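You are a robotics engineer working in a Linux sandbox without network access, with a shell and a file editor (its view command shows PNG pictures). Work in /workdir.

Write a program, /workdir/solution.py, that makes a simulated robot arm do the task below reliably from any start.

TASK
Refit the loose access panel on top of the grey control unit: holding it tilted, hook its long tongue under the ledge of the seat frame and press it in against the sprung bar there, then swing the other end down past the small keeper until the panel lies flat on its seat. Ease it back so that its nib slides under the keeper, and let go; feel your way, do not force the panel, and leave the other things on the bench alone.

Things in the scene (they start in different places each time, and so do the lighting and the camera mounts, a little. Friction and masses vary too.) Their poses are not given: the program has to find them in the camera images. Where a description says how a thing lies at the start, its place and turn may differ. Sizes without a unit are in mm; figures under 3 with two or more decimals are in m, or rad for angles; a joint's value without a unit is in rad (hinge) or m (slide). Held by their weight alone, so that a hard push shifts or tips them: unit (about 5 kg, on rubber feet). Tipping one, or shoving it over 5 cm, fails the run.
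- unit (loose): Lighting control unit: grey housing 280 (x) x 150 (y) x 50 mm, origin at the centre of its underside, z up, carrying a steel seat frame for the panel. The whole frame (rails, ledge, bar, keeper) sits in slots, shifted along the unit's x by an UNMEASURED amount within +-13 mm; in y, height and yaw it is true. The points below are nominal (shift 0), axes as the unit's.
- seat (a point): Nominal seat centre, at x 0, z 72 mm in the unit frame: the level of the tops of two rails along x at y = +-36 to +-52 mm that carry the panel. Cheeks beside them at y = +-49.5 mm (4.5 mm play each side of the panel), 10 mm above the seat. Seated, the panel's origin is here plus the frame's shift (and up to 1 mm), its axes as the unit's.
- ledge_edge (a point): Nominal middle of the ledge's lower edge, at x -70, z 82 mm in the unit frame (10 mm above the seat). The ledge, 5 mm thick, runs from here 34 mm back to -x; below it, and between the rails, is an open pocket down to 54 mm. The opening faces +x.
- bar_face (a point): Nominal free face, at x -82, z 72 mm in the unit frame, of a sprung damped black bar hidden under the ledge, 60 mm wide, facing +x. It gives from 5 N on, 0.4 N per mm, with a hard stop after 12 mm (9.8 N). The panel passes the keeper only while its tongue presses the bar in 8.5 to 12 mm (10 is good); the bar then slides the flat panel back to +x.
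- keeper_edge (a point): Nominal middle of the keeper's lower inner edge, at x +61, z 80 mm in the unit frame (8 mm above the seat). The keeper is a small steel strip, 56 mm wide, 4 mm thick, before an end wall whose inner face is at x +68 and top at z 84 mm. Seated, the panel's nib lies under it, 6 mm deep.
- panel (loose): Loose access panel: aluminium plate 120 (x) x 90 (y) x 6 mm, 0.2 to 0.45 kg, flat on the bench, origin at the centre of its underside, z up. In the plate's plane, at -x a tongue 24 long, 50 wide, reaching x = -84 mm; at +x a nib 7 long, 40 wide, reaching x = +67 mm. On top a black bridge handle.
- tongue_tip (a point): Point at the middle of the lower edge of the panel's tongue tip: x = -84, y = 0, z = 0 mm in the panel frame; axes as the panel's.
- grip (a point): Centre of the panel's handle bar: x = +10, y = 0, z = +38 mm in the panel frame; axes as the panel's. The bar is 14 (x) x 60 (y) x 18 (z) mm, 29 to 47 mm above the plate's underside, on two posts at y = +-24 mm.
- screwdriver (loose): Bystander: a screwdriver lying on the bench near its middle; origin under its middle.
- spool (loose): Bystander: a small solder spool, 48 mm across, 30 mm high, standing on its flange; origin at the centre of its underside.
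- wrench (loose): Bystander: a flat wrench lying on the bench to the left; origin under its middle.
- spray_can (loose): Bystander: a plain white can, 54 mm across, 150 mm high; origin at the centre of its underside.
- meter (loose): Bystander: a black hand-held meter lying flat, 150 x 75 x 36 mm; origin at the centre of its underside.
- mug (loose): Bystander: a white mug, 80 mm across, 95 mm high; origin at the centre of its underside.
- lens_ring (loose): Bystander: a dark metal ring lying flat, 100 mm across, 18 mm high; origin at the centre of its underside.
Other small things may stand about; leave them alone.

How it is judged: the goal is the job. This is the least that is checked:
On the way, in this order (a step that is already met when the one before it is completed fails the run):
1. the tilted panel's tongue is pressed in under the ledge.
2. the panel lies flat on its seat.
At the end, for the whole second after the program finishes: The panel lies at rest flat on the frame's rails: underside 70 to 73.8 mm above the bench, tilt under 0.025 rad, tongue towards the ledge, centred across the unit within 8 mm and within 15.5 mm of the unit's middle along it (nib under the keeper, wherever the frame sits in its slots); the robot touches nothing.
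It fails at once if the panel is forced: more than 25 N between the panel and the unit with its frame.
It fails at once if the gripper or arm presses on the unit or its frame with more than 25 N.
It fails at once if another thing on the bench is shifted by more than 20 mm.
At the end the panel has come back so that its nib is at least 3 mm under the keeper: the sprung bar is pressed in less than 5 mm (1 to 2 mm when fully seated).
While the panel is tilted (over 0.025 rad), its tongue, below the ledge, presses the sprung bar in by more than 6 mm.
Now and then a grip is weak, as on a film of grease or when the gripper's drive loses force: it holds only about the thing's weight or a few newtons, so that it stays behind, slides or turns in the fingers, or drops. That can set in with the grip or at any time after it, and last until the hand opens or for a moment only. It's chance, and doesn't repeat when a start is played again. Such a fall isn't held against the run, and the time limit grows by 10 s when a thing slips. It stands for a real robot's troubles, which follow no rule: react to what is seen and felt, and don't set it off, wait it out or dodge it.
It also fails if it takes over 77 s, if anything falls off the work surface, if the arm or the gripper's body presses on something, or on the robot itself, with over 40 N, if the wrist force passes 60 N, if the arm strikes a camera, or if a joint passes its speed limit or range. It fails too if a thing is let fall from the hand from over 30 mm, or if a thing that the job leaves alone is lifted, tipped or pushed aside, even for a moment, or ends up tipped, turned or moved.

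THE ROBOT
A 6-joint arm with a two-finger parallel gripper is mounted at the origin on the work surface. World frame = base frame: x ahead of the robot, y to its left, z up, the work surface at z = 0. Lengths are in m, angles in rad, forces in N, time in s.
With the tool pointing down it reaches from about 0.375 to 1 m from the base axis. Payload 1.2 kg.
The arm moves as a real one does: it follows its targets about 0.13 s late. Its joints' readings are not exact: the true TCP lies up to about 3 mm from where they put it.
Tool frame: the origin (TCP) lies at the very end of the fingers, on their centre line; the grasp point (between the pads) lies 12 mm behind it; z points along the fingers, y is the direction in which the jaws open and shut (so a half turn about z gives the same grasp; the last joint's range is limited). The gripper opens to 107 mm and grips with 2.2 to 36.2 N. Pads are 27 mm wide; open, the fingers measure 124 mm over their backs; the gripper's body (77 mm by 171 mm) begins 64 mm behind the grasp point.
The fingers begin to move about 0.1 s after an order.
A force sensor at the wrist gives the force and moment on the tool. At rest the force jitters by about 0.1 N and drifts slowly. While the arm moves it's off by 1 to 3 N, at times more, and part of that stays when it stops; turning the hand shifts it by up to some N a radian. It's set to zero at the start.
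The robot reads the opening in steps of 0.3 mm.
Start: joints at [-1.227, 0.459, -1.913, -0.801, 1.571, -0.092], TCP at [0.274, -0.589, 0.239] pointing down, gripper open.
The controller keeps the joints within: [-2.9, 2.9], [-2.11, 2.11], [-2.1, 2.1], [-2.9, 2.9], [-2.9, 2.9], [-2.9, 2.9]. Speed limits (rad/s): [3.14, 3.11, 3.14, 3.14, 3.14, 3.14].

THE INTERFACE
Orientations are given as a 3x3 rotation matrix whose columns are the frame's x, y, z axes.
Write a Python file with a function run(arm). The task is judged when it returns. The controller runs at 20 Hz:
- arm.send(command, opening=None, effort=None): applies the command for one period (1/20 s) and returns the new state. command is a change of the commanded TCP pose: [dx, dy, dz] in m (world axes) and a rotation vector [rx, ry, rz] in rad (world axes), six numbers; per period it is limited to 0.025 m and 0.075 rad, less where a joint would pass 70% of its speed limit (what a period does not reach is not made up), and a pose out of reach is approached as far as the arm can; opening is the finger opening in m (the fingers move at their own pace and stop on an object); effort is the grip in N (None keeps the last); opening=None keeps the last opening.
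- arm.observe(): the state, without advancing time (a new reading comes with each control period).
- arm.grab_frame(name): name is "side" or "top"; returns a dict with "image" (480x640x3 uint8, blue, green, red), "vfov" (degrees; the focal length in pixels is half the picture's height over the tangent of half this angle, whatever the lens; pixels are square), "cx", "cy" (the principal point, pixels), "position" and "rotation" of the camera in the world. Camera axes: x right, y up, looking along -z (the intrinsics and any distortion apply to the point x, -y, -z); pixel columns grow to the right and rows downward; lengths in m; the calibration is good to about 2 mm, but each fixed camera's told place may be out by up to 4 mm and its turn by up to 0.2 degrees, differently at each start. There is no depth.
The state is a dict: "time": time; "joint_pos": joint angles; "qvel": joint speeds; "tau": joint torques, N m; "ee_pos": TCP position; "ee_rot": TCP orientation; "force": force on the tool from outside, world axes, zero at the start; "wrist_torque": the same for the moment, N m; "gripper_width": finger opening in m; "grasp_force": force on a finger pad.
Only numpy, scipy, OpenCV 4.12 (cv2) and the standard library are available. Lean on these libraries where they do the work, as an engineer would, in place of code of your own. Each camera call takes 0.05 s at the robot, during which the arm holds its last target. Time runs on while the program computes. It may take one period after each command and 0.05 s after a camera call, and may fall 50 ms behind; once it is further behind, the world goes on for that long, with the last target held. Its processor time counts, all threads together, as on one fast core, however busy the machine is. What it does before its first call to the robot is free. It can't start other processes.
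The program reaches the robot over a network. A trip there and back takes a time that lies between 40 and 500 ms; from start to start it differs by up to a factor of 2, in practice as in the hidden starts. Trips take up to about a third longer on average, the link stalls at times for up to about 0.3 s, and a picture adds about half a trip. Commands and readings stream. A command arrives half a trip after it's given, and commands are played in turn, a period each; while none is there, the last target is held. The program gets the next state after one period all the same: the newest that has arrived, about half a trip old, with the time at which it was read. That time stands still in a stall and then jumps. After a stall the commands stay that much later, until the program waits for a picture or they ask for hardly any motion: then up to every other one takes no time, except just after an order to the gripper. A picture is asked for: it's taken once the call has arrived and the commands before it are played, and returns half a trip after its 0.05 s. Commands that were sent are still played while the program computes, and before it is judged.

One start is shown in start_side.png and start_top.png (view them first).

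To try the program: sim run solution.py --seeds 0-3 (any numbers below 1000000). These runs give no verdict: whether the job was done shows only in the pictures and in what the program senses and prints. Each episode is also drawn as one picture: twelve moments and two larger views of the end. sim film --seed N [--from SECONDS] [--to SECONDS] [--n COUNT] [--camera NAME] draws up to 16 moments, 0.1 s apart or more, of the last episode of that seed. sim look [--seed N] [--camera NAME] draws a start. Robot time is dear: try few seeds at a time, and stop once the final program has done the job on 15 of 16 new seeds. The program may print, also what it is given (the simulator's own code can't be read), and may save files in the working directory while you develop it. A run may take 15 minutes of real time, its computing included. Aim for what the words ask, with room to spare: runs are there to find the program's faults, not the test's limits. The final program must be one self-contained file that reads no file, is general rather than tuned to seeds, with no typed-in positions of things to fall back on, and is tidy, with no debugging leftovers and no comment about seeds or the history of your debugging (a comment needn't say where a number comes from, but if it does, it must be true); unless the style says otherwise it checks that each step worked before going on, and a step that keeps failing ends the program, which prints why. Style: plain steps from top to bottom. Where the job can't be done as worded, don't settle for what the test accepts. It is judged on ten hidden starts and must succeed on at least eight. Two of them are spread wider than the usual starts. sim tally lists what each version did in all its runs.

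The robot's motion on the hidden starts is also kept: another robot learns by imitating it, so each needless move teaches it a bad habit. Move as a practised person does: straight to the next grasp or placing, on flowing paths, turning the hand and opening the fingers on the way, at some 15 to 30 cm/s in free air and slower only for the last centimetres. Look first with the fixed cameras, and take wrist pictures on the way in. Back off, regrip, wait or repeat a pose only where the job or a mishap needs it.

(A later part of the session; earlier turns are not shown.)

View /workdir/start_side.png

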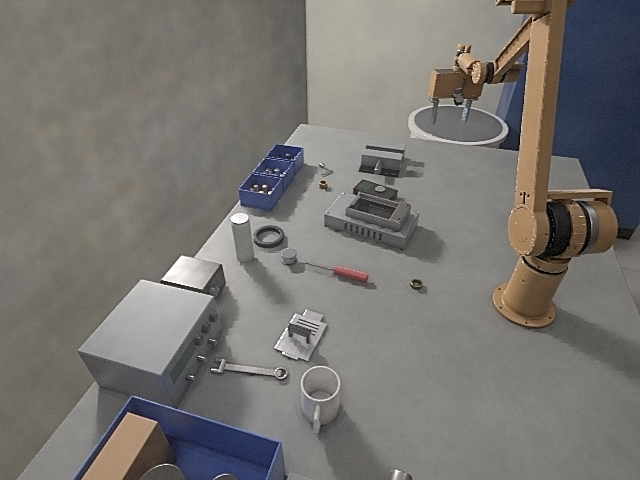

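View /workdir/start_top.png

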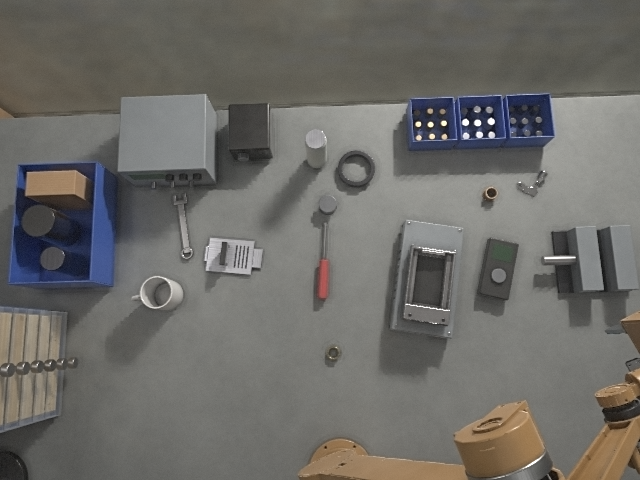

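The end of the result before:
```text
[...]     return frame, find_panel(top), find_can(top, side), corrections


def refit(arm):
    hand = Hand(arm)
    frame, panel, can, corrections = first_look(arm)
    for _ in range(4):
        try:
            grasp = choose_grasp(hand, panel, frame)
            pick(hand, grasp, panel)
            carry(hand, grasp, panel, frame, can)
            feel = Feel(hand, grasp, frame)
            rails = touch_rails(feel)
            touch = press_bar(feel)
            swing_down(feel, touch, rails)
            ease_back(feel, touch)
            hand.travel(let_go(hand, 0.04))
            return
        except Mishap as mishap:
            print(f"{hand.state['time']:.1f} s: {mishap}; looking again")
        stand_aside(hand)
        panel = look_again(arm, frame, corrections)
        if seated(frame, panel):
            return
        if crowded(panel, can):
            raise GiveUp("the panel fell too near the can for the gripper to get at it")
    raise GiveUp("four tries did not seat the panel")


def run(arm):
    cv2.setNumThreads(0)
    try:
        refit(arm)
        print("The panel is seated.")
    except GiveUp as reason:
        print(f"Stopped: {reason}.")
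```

```bash
cd /workdir && cat > dev/mont.py <<'E'
import cv2,numpy as np,glob
for name,(x0,x1) in dict(top=(0,600),side=(600,1200)).items():
  for part,seeds in enumerate((range(500,508),range(508,516))):
    t=[]
    for s in seeds:
        f=glob.glob(f'pics/film_5[08]_{s}.png')[0]
        im=cv2.imread(f)[675:,x0:x1]
        c=im[60:400,130:470] if name=='top' else im[60:400,130:470]
        c=cv2.resize(c,(500,500),interpolation=cv2.INTER_CUBIC)
        cv2.putText(c,str(s),(5,25),0,0.9,(0,255,255),2)
        t.append(c)
    cv2.imwrite(f'dev/end_{name}{part}.png',np.vstack([np.hstack(t[:4]),np.hstack(t[4:])]))
E
python3 dev/mont.py; sim tally | tail -15
```

View /workdir/pics/film_58_510.png

```text
versions 1-9: 19 runs
version 10, dev/f1.py: 2 runs, on seeds 8-9; peak wrist force 13 N, highest fall 0 mm, largest shift of a thing to be left alone 0 mm
version 11, dev/f2.py: 2 runs, on seeds 10-11; peak wrist force 12 N, highest fall 0 mm, largest shift of a thing to be left alone 0 mm
version 12, dev/f1.py: 2 runs, on seeds 12-13; peak wrist force 41 N, highest fall 104 mm, largest shift of a thing to be left alone 70 mm
version 13, dev/f2.py: 2 runs, on seeds 14-15; peak wrist force 11 N, highest fall 67 mm, largest shift of a thing to be left alone 59 mm
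version 14, dev/t.py: 6 runs, on seeds 146,161,197,223,242-243; peak wrist force 14 N, highest fall 0 mm, largest shift of a thing to be left alone 0 mm
version 15, dev/f1.py: 2 runs, on seeds 12-13; peak wrist force 13 N, highest fall 121 mm, largest shift of a thing to be left alone 66 mm
version 16, dev/f1.py: 2 runs, on seeds 146,223; peak wrist force 13 N, highest fall 0 mm, largest shift of a thing to be left alone 0 mm
version 17, dev/f2.py: 1 runs, on seeds 242; peak wrist force 0 N, highest fall 0 mm, largest shift of a thing to be left alone 0 mm
version 18, dev/t.py: 1 runs, on seeds 161; peak wrist force 11 N, highest fall 0 mm, largest shift of a thing to be left alone 0 mm
version 19, dev/f2.py: 2 runs, on seeds 103,152; peak wrist force 0 N, highest fall 0 mm, largest shift of a thing to be left alone 0 mm
version 20, dev/f3.py: 1 runs, on seeds 16; peak wrist force 14 N, highest fall 0 mm, largest shift of a thing to be left alone 0 mm
version 21, solution.py as it stands: 16 runs, on seeds 500-515; peak wrist force 13 N, highest fall 0 mm, largest shift of a thing to be left alone 0 mm
```

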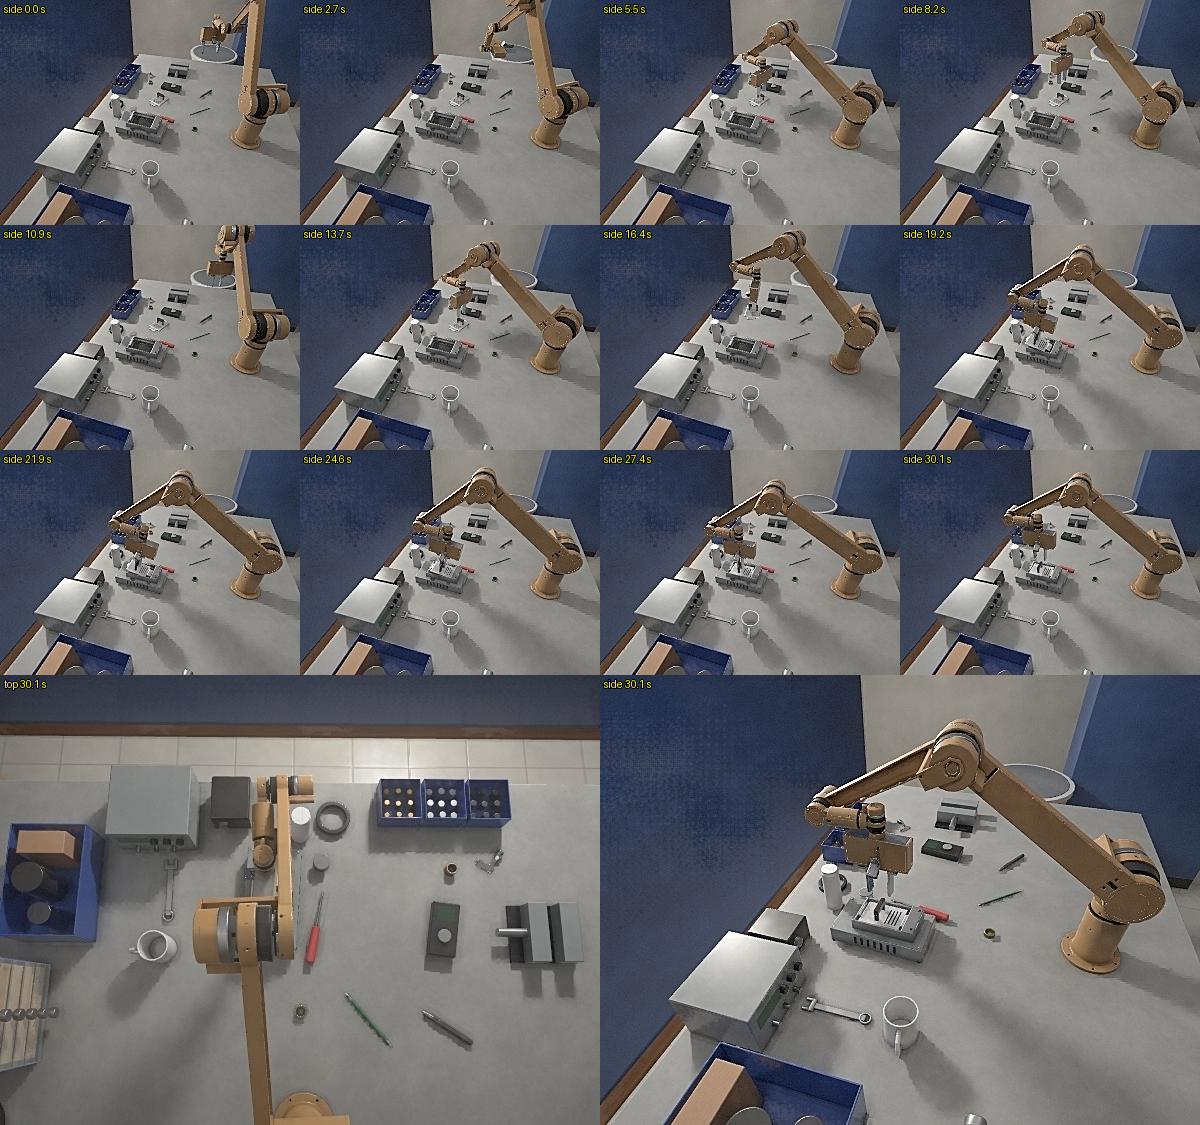

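View /workdir/dev/end_side0.png

View /workdir/dev/end_side1.png

```bash
cd /workdir && sim tally --help 2>&1 | head -20; sim tally | head -40; ls -t pics | head -70; cat dev/fault.py
```

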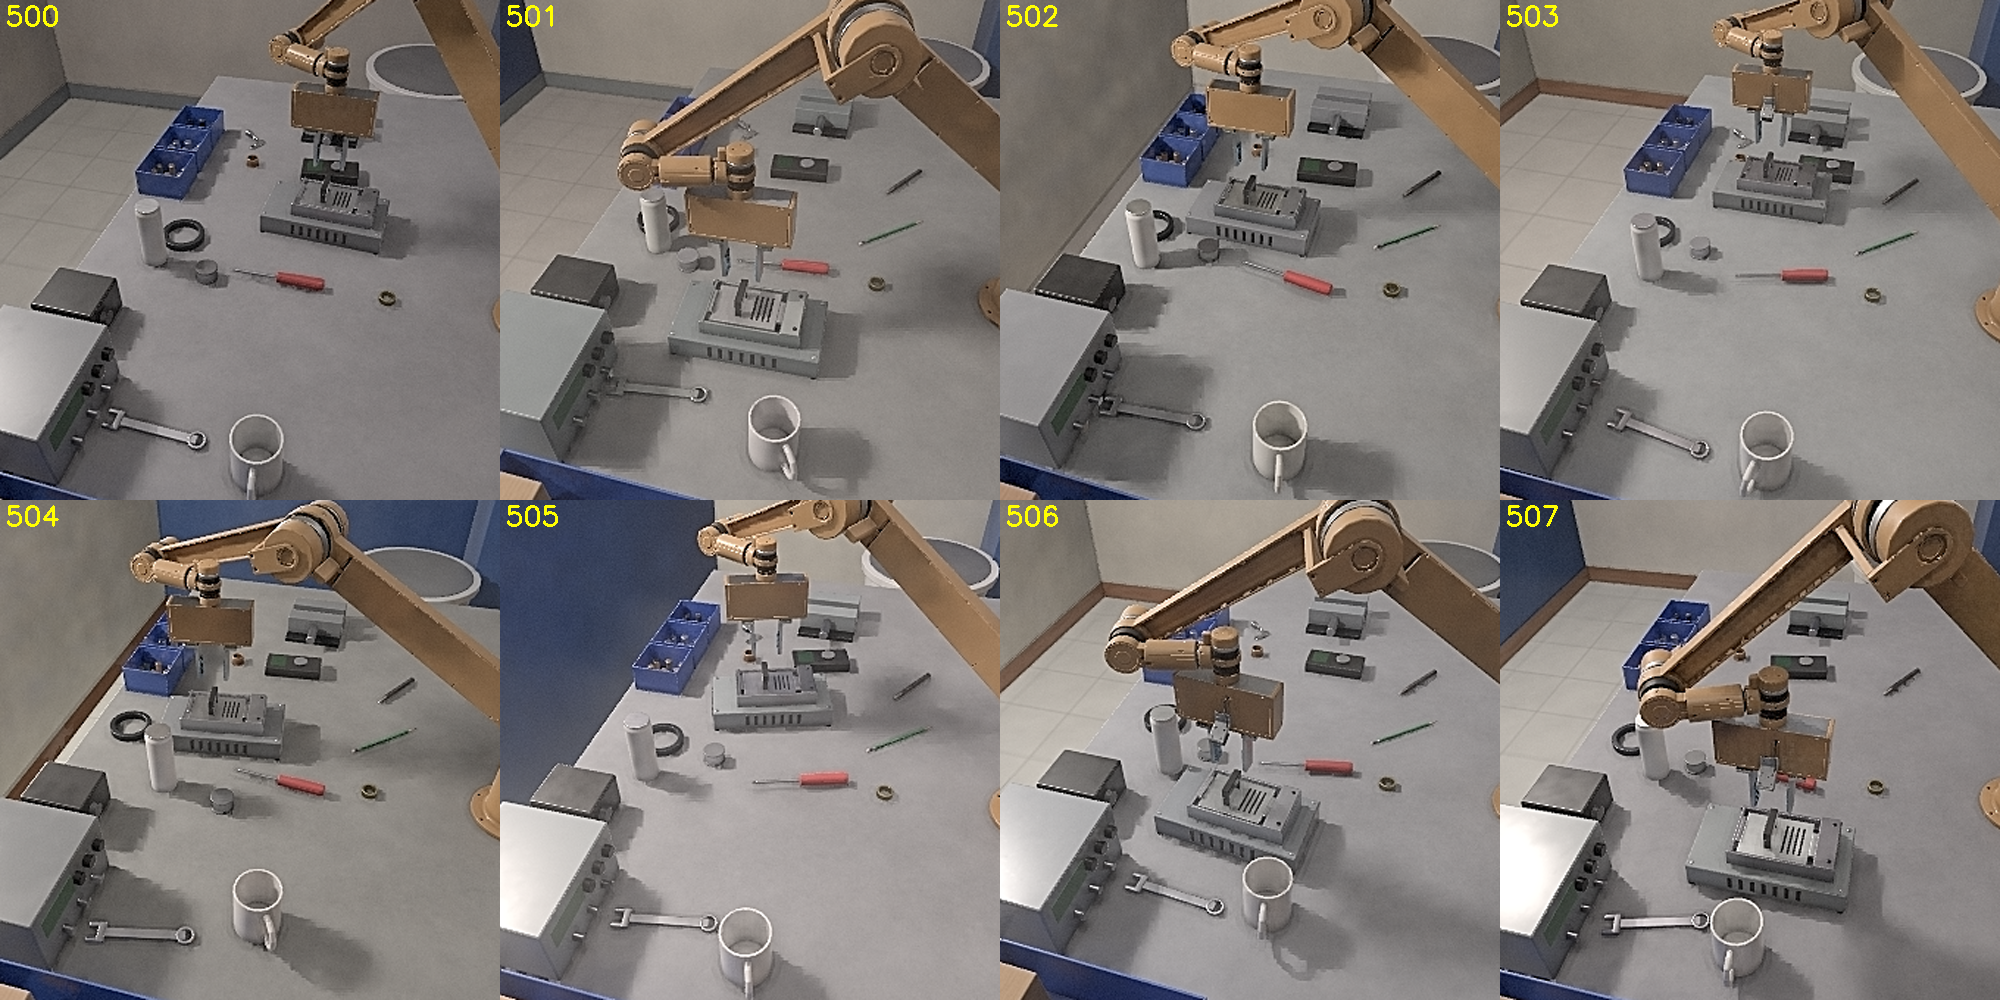

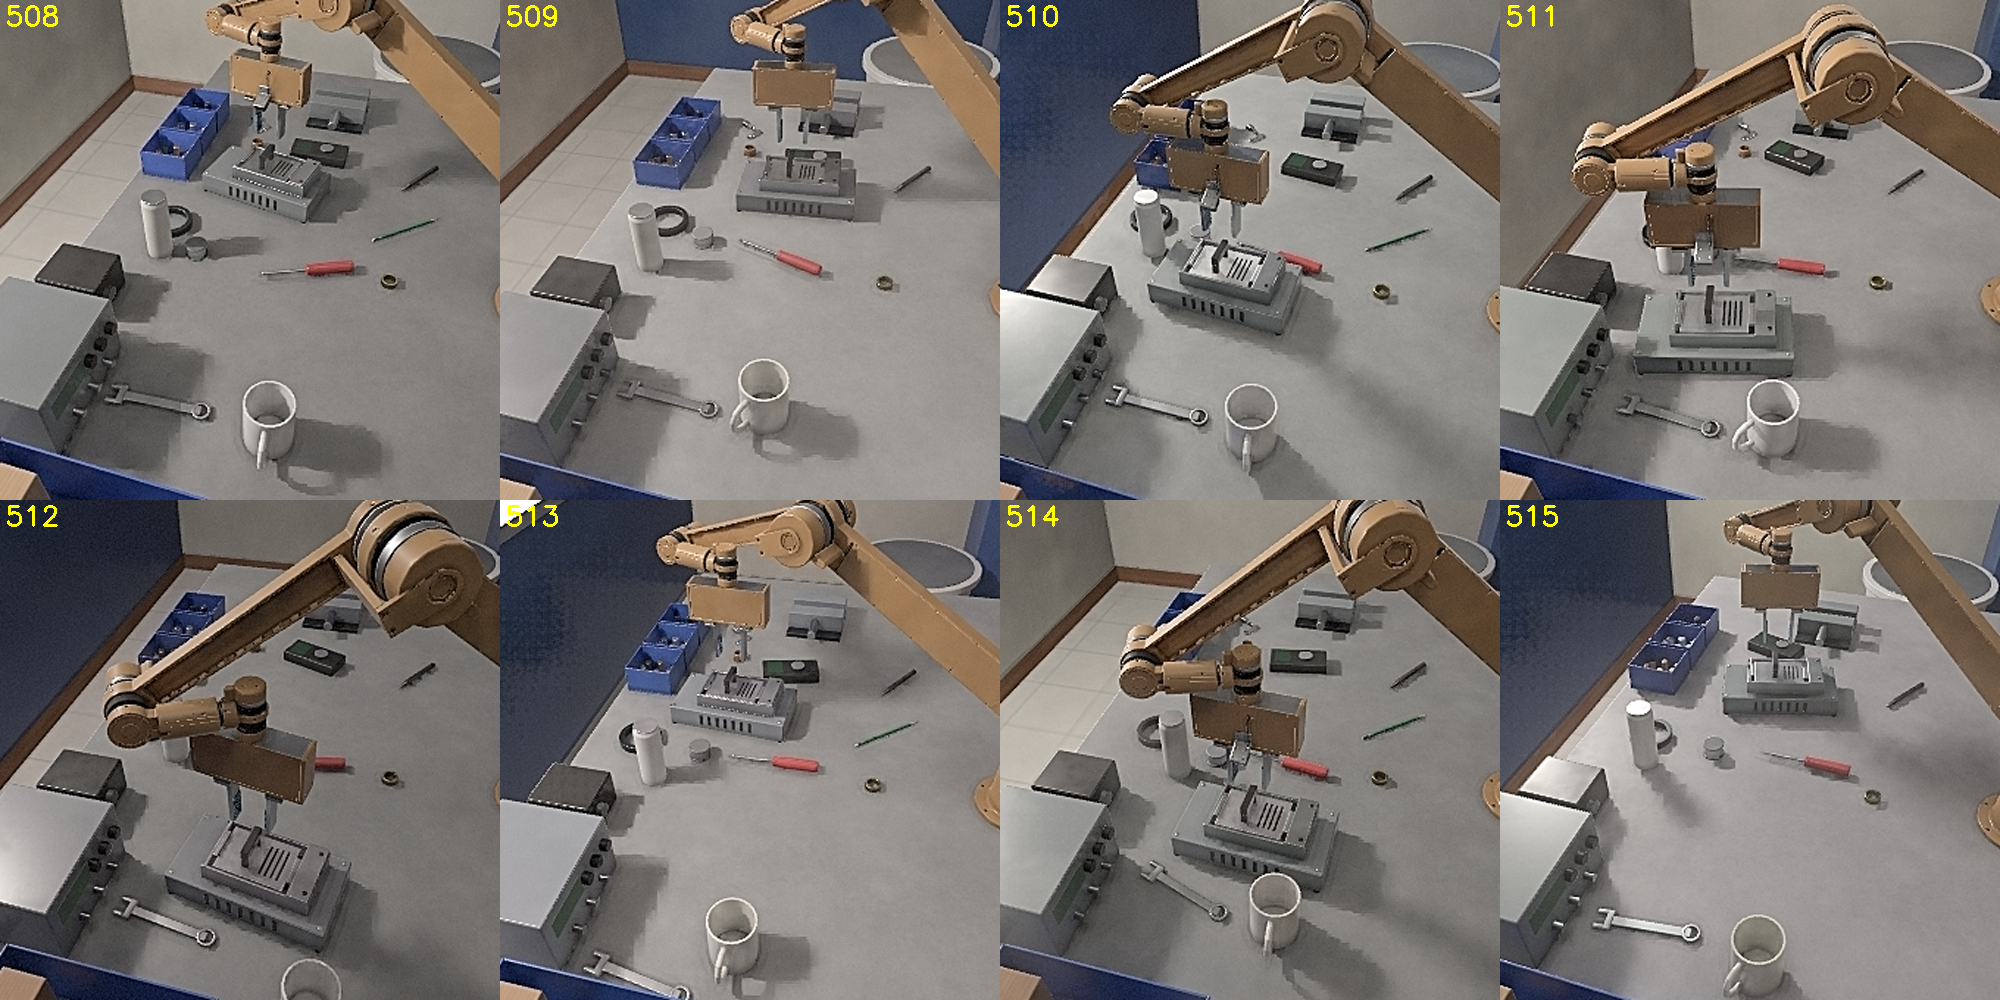

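```text
usage: sim tally [-h] [program]

positional arguments:
  program

options:
  -h, --help  show this help message and exit
versions 1-9: 19 runs
version 10, dev/f1.py: 2 runs, on seeds 8-9; peak wrist force 13 N, highest fall 0 mm, largest shift of a thing to be left alone 0 mm
version 11, dev/f2.py: 2 runs, on seeds 10-11; peak wrist force 12 N, highest fall 0 mm, largest shift of a thing to be left alone 0 mm
version 12, dev/f1.py: 2 runs, on seeds 12-13; peak wrist force 41 N, highest fall 104 mm, largest shift of a thing to be left alone 70 mm
version 13, dev/f2.py: 2 runs, on seeds 14-15; peak wrist force 11 N, highest fall 67 mm, largest shift of a thing to be left alone 59 mm
version 14, dev/t.py: 6 runs, on seeds 146,161,197,223,242-243; peak wrist force 14 N, highest fall 0 mm, largest shift of a thing to be left alone 0 mm
version 15, dev/f1.py: 2 runs, on seeds 12-13; peak wrist force 13 N, highest fall 121 mm, largest shift of a thing to be left alone 66 mm
version 16, dev/f1.py: 2 runs, on seeds 146,223; peak wrist force 13 N, highest fall 0 mm, largest shift of a thing to be left alone 0 mm
version 17, dev/f2.py: 1 runs, on seeds 242; peak wrist force 0 N, highest fall 0 mm, largest shift of a thing to be left alone 0 mm
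version 18, dev/t.py: 1 runs, on seeds 161; peak wrist force 11 N, highest fall 0 mm, largest shift of a thing to be left alone 0 mm
version 19, dev/f2.py: 2 runs, on seeds 103,152; peak wrist force 0 N, highest fall 0 mm, largest shift of a thing to be left alone 0 mm
version 20, dev/f3.py: 1 runs, on seeds 16; peak wrist force 14 N, highest fall 0 mm, largest shift of a thing to be left alone 0 mm
version 21, solution.py as it stands: 16 runs, on seeds 500-515; peak wrist force 13 N, highest fall 0 mm, largest shift of a thing to be left alone 0 mm
film_58_515.png
film_58_514.png
film_58_513.png
film_58_512.png
film_58_511.png
film_58_510.png
film_58_509.png
film_58_508.png
film_50_507.png
film_50_506.png
film_50_505.png
film_50_504.png
film_50_503.png
film_50_502.png
film_50_501.png
film_50_500.png
film_42_16.png
film_39_161.png
film_37_223.png
film_37_146.png
film_35_13.png
film_35_12.png
film_33_243.png
film_33_242.png
film_33_223.png
film_33_197.png
film_33_161.png
film_33_146.png
r.png
look_221.png
look_220.png
look_219.png
look_218.png
look_217.png
look_216.png
look_215.png
look_214.png
look_213.png
look_212.png
look_211.png
look_210.png
look_209.png
look_208.png
look_207.png
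look_206.png
look_205.png
look_204.png
look_203.png
look_202.png
look_201.png
look_200.png
look_199.png
look_198.png
look_197.png
look_196.png
look_195.png
look_194.png
look_193.png
look_192.png
look_191.png
look_190.png
look_189.png
look_188.png
look_187.png
look_186.png
look_185.png
look_184.png
look_183.png
look_182.png
look_181.png

ST=dict(n=0,on=False,done=False)
def inject(o,e):
    tag,n,eff,dur=FAULT
    if TAG[0]==tag and not ST['done'] and not ST['on']:
        ST['n']+=1
        if ST['n']>=n: ST['on']=True; ST['k']=0; return (o,eff) if eff else (0.02,e)
    if ST['on']:
        ST['k']+=1
        if (o is not None and o>0.02) or ST['k']>dur:
            ST['on']=False; ST['done']=True; return (o if o is not None or eff else 0.0),36
    return o,e
```

View /workdir/pics/film_35_12.png

View /workdir/pics/film_35_13.png

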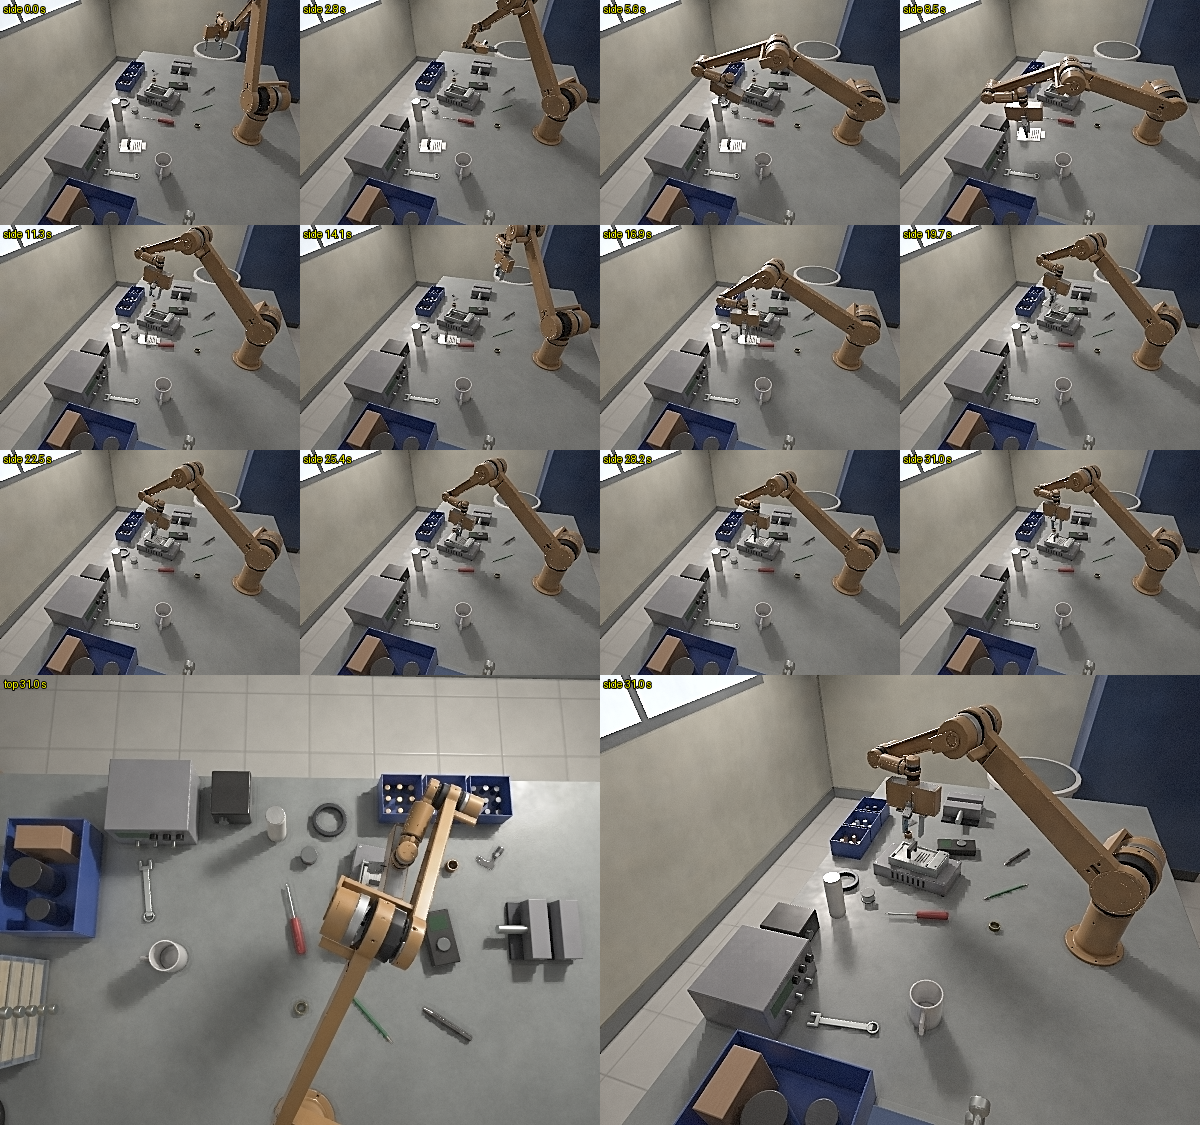

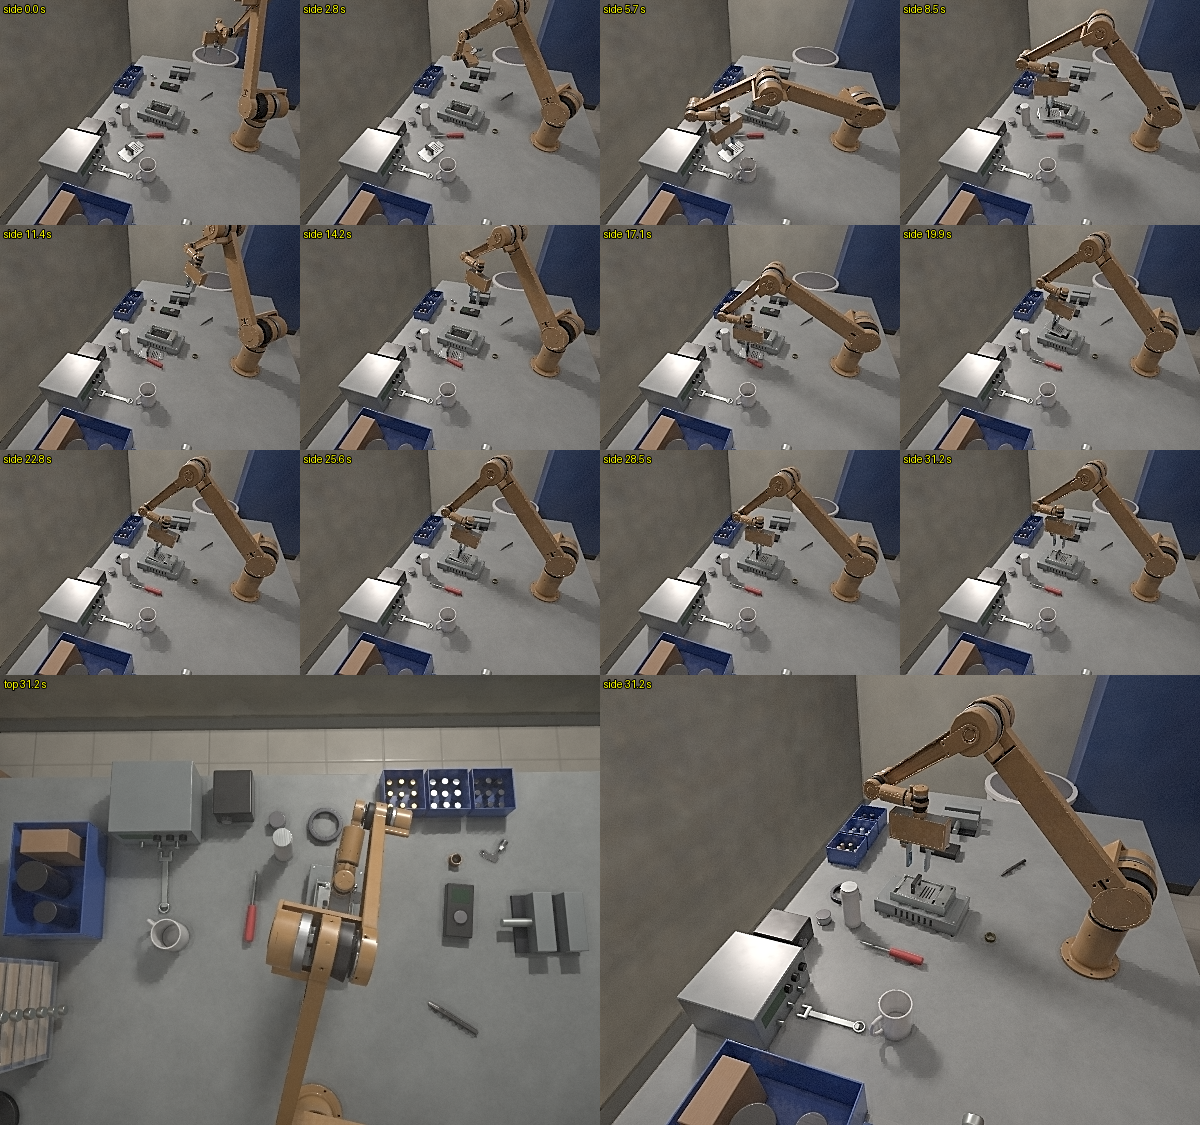

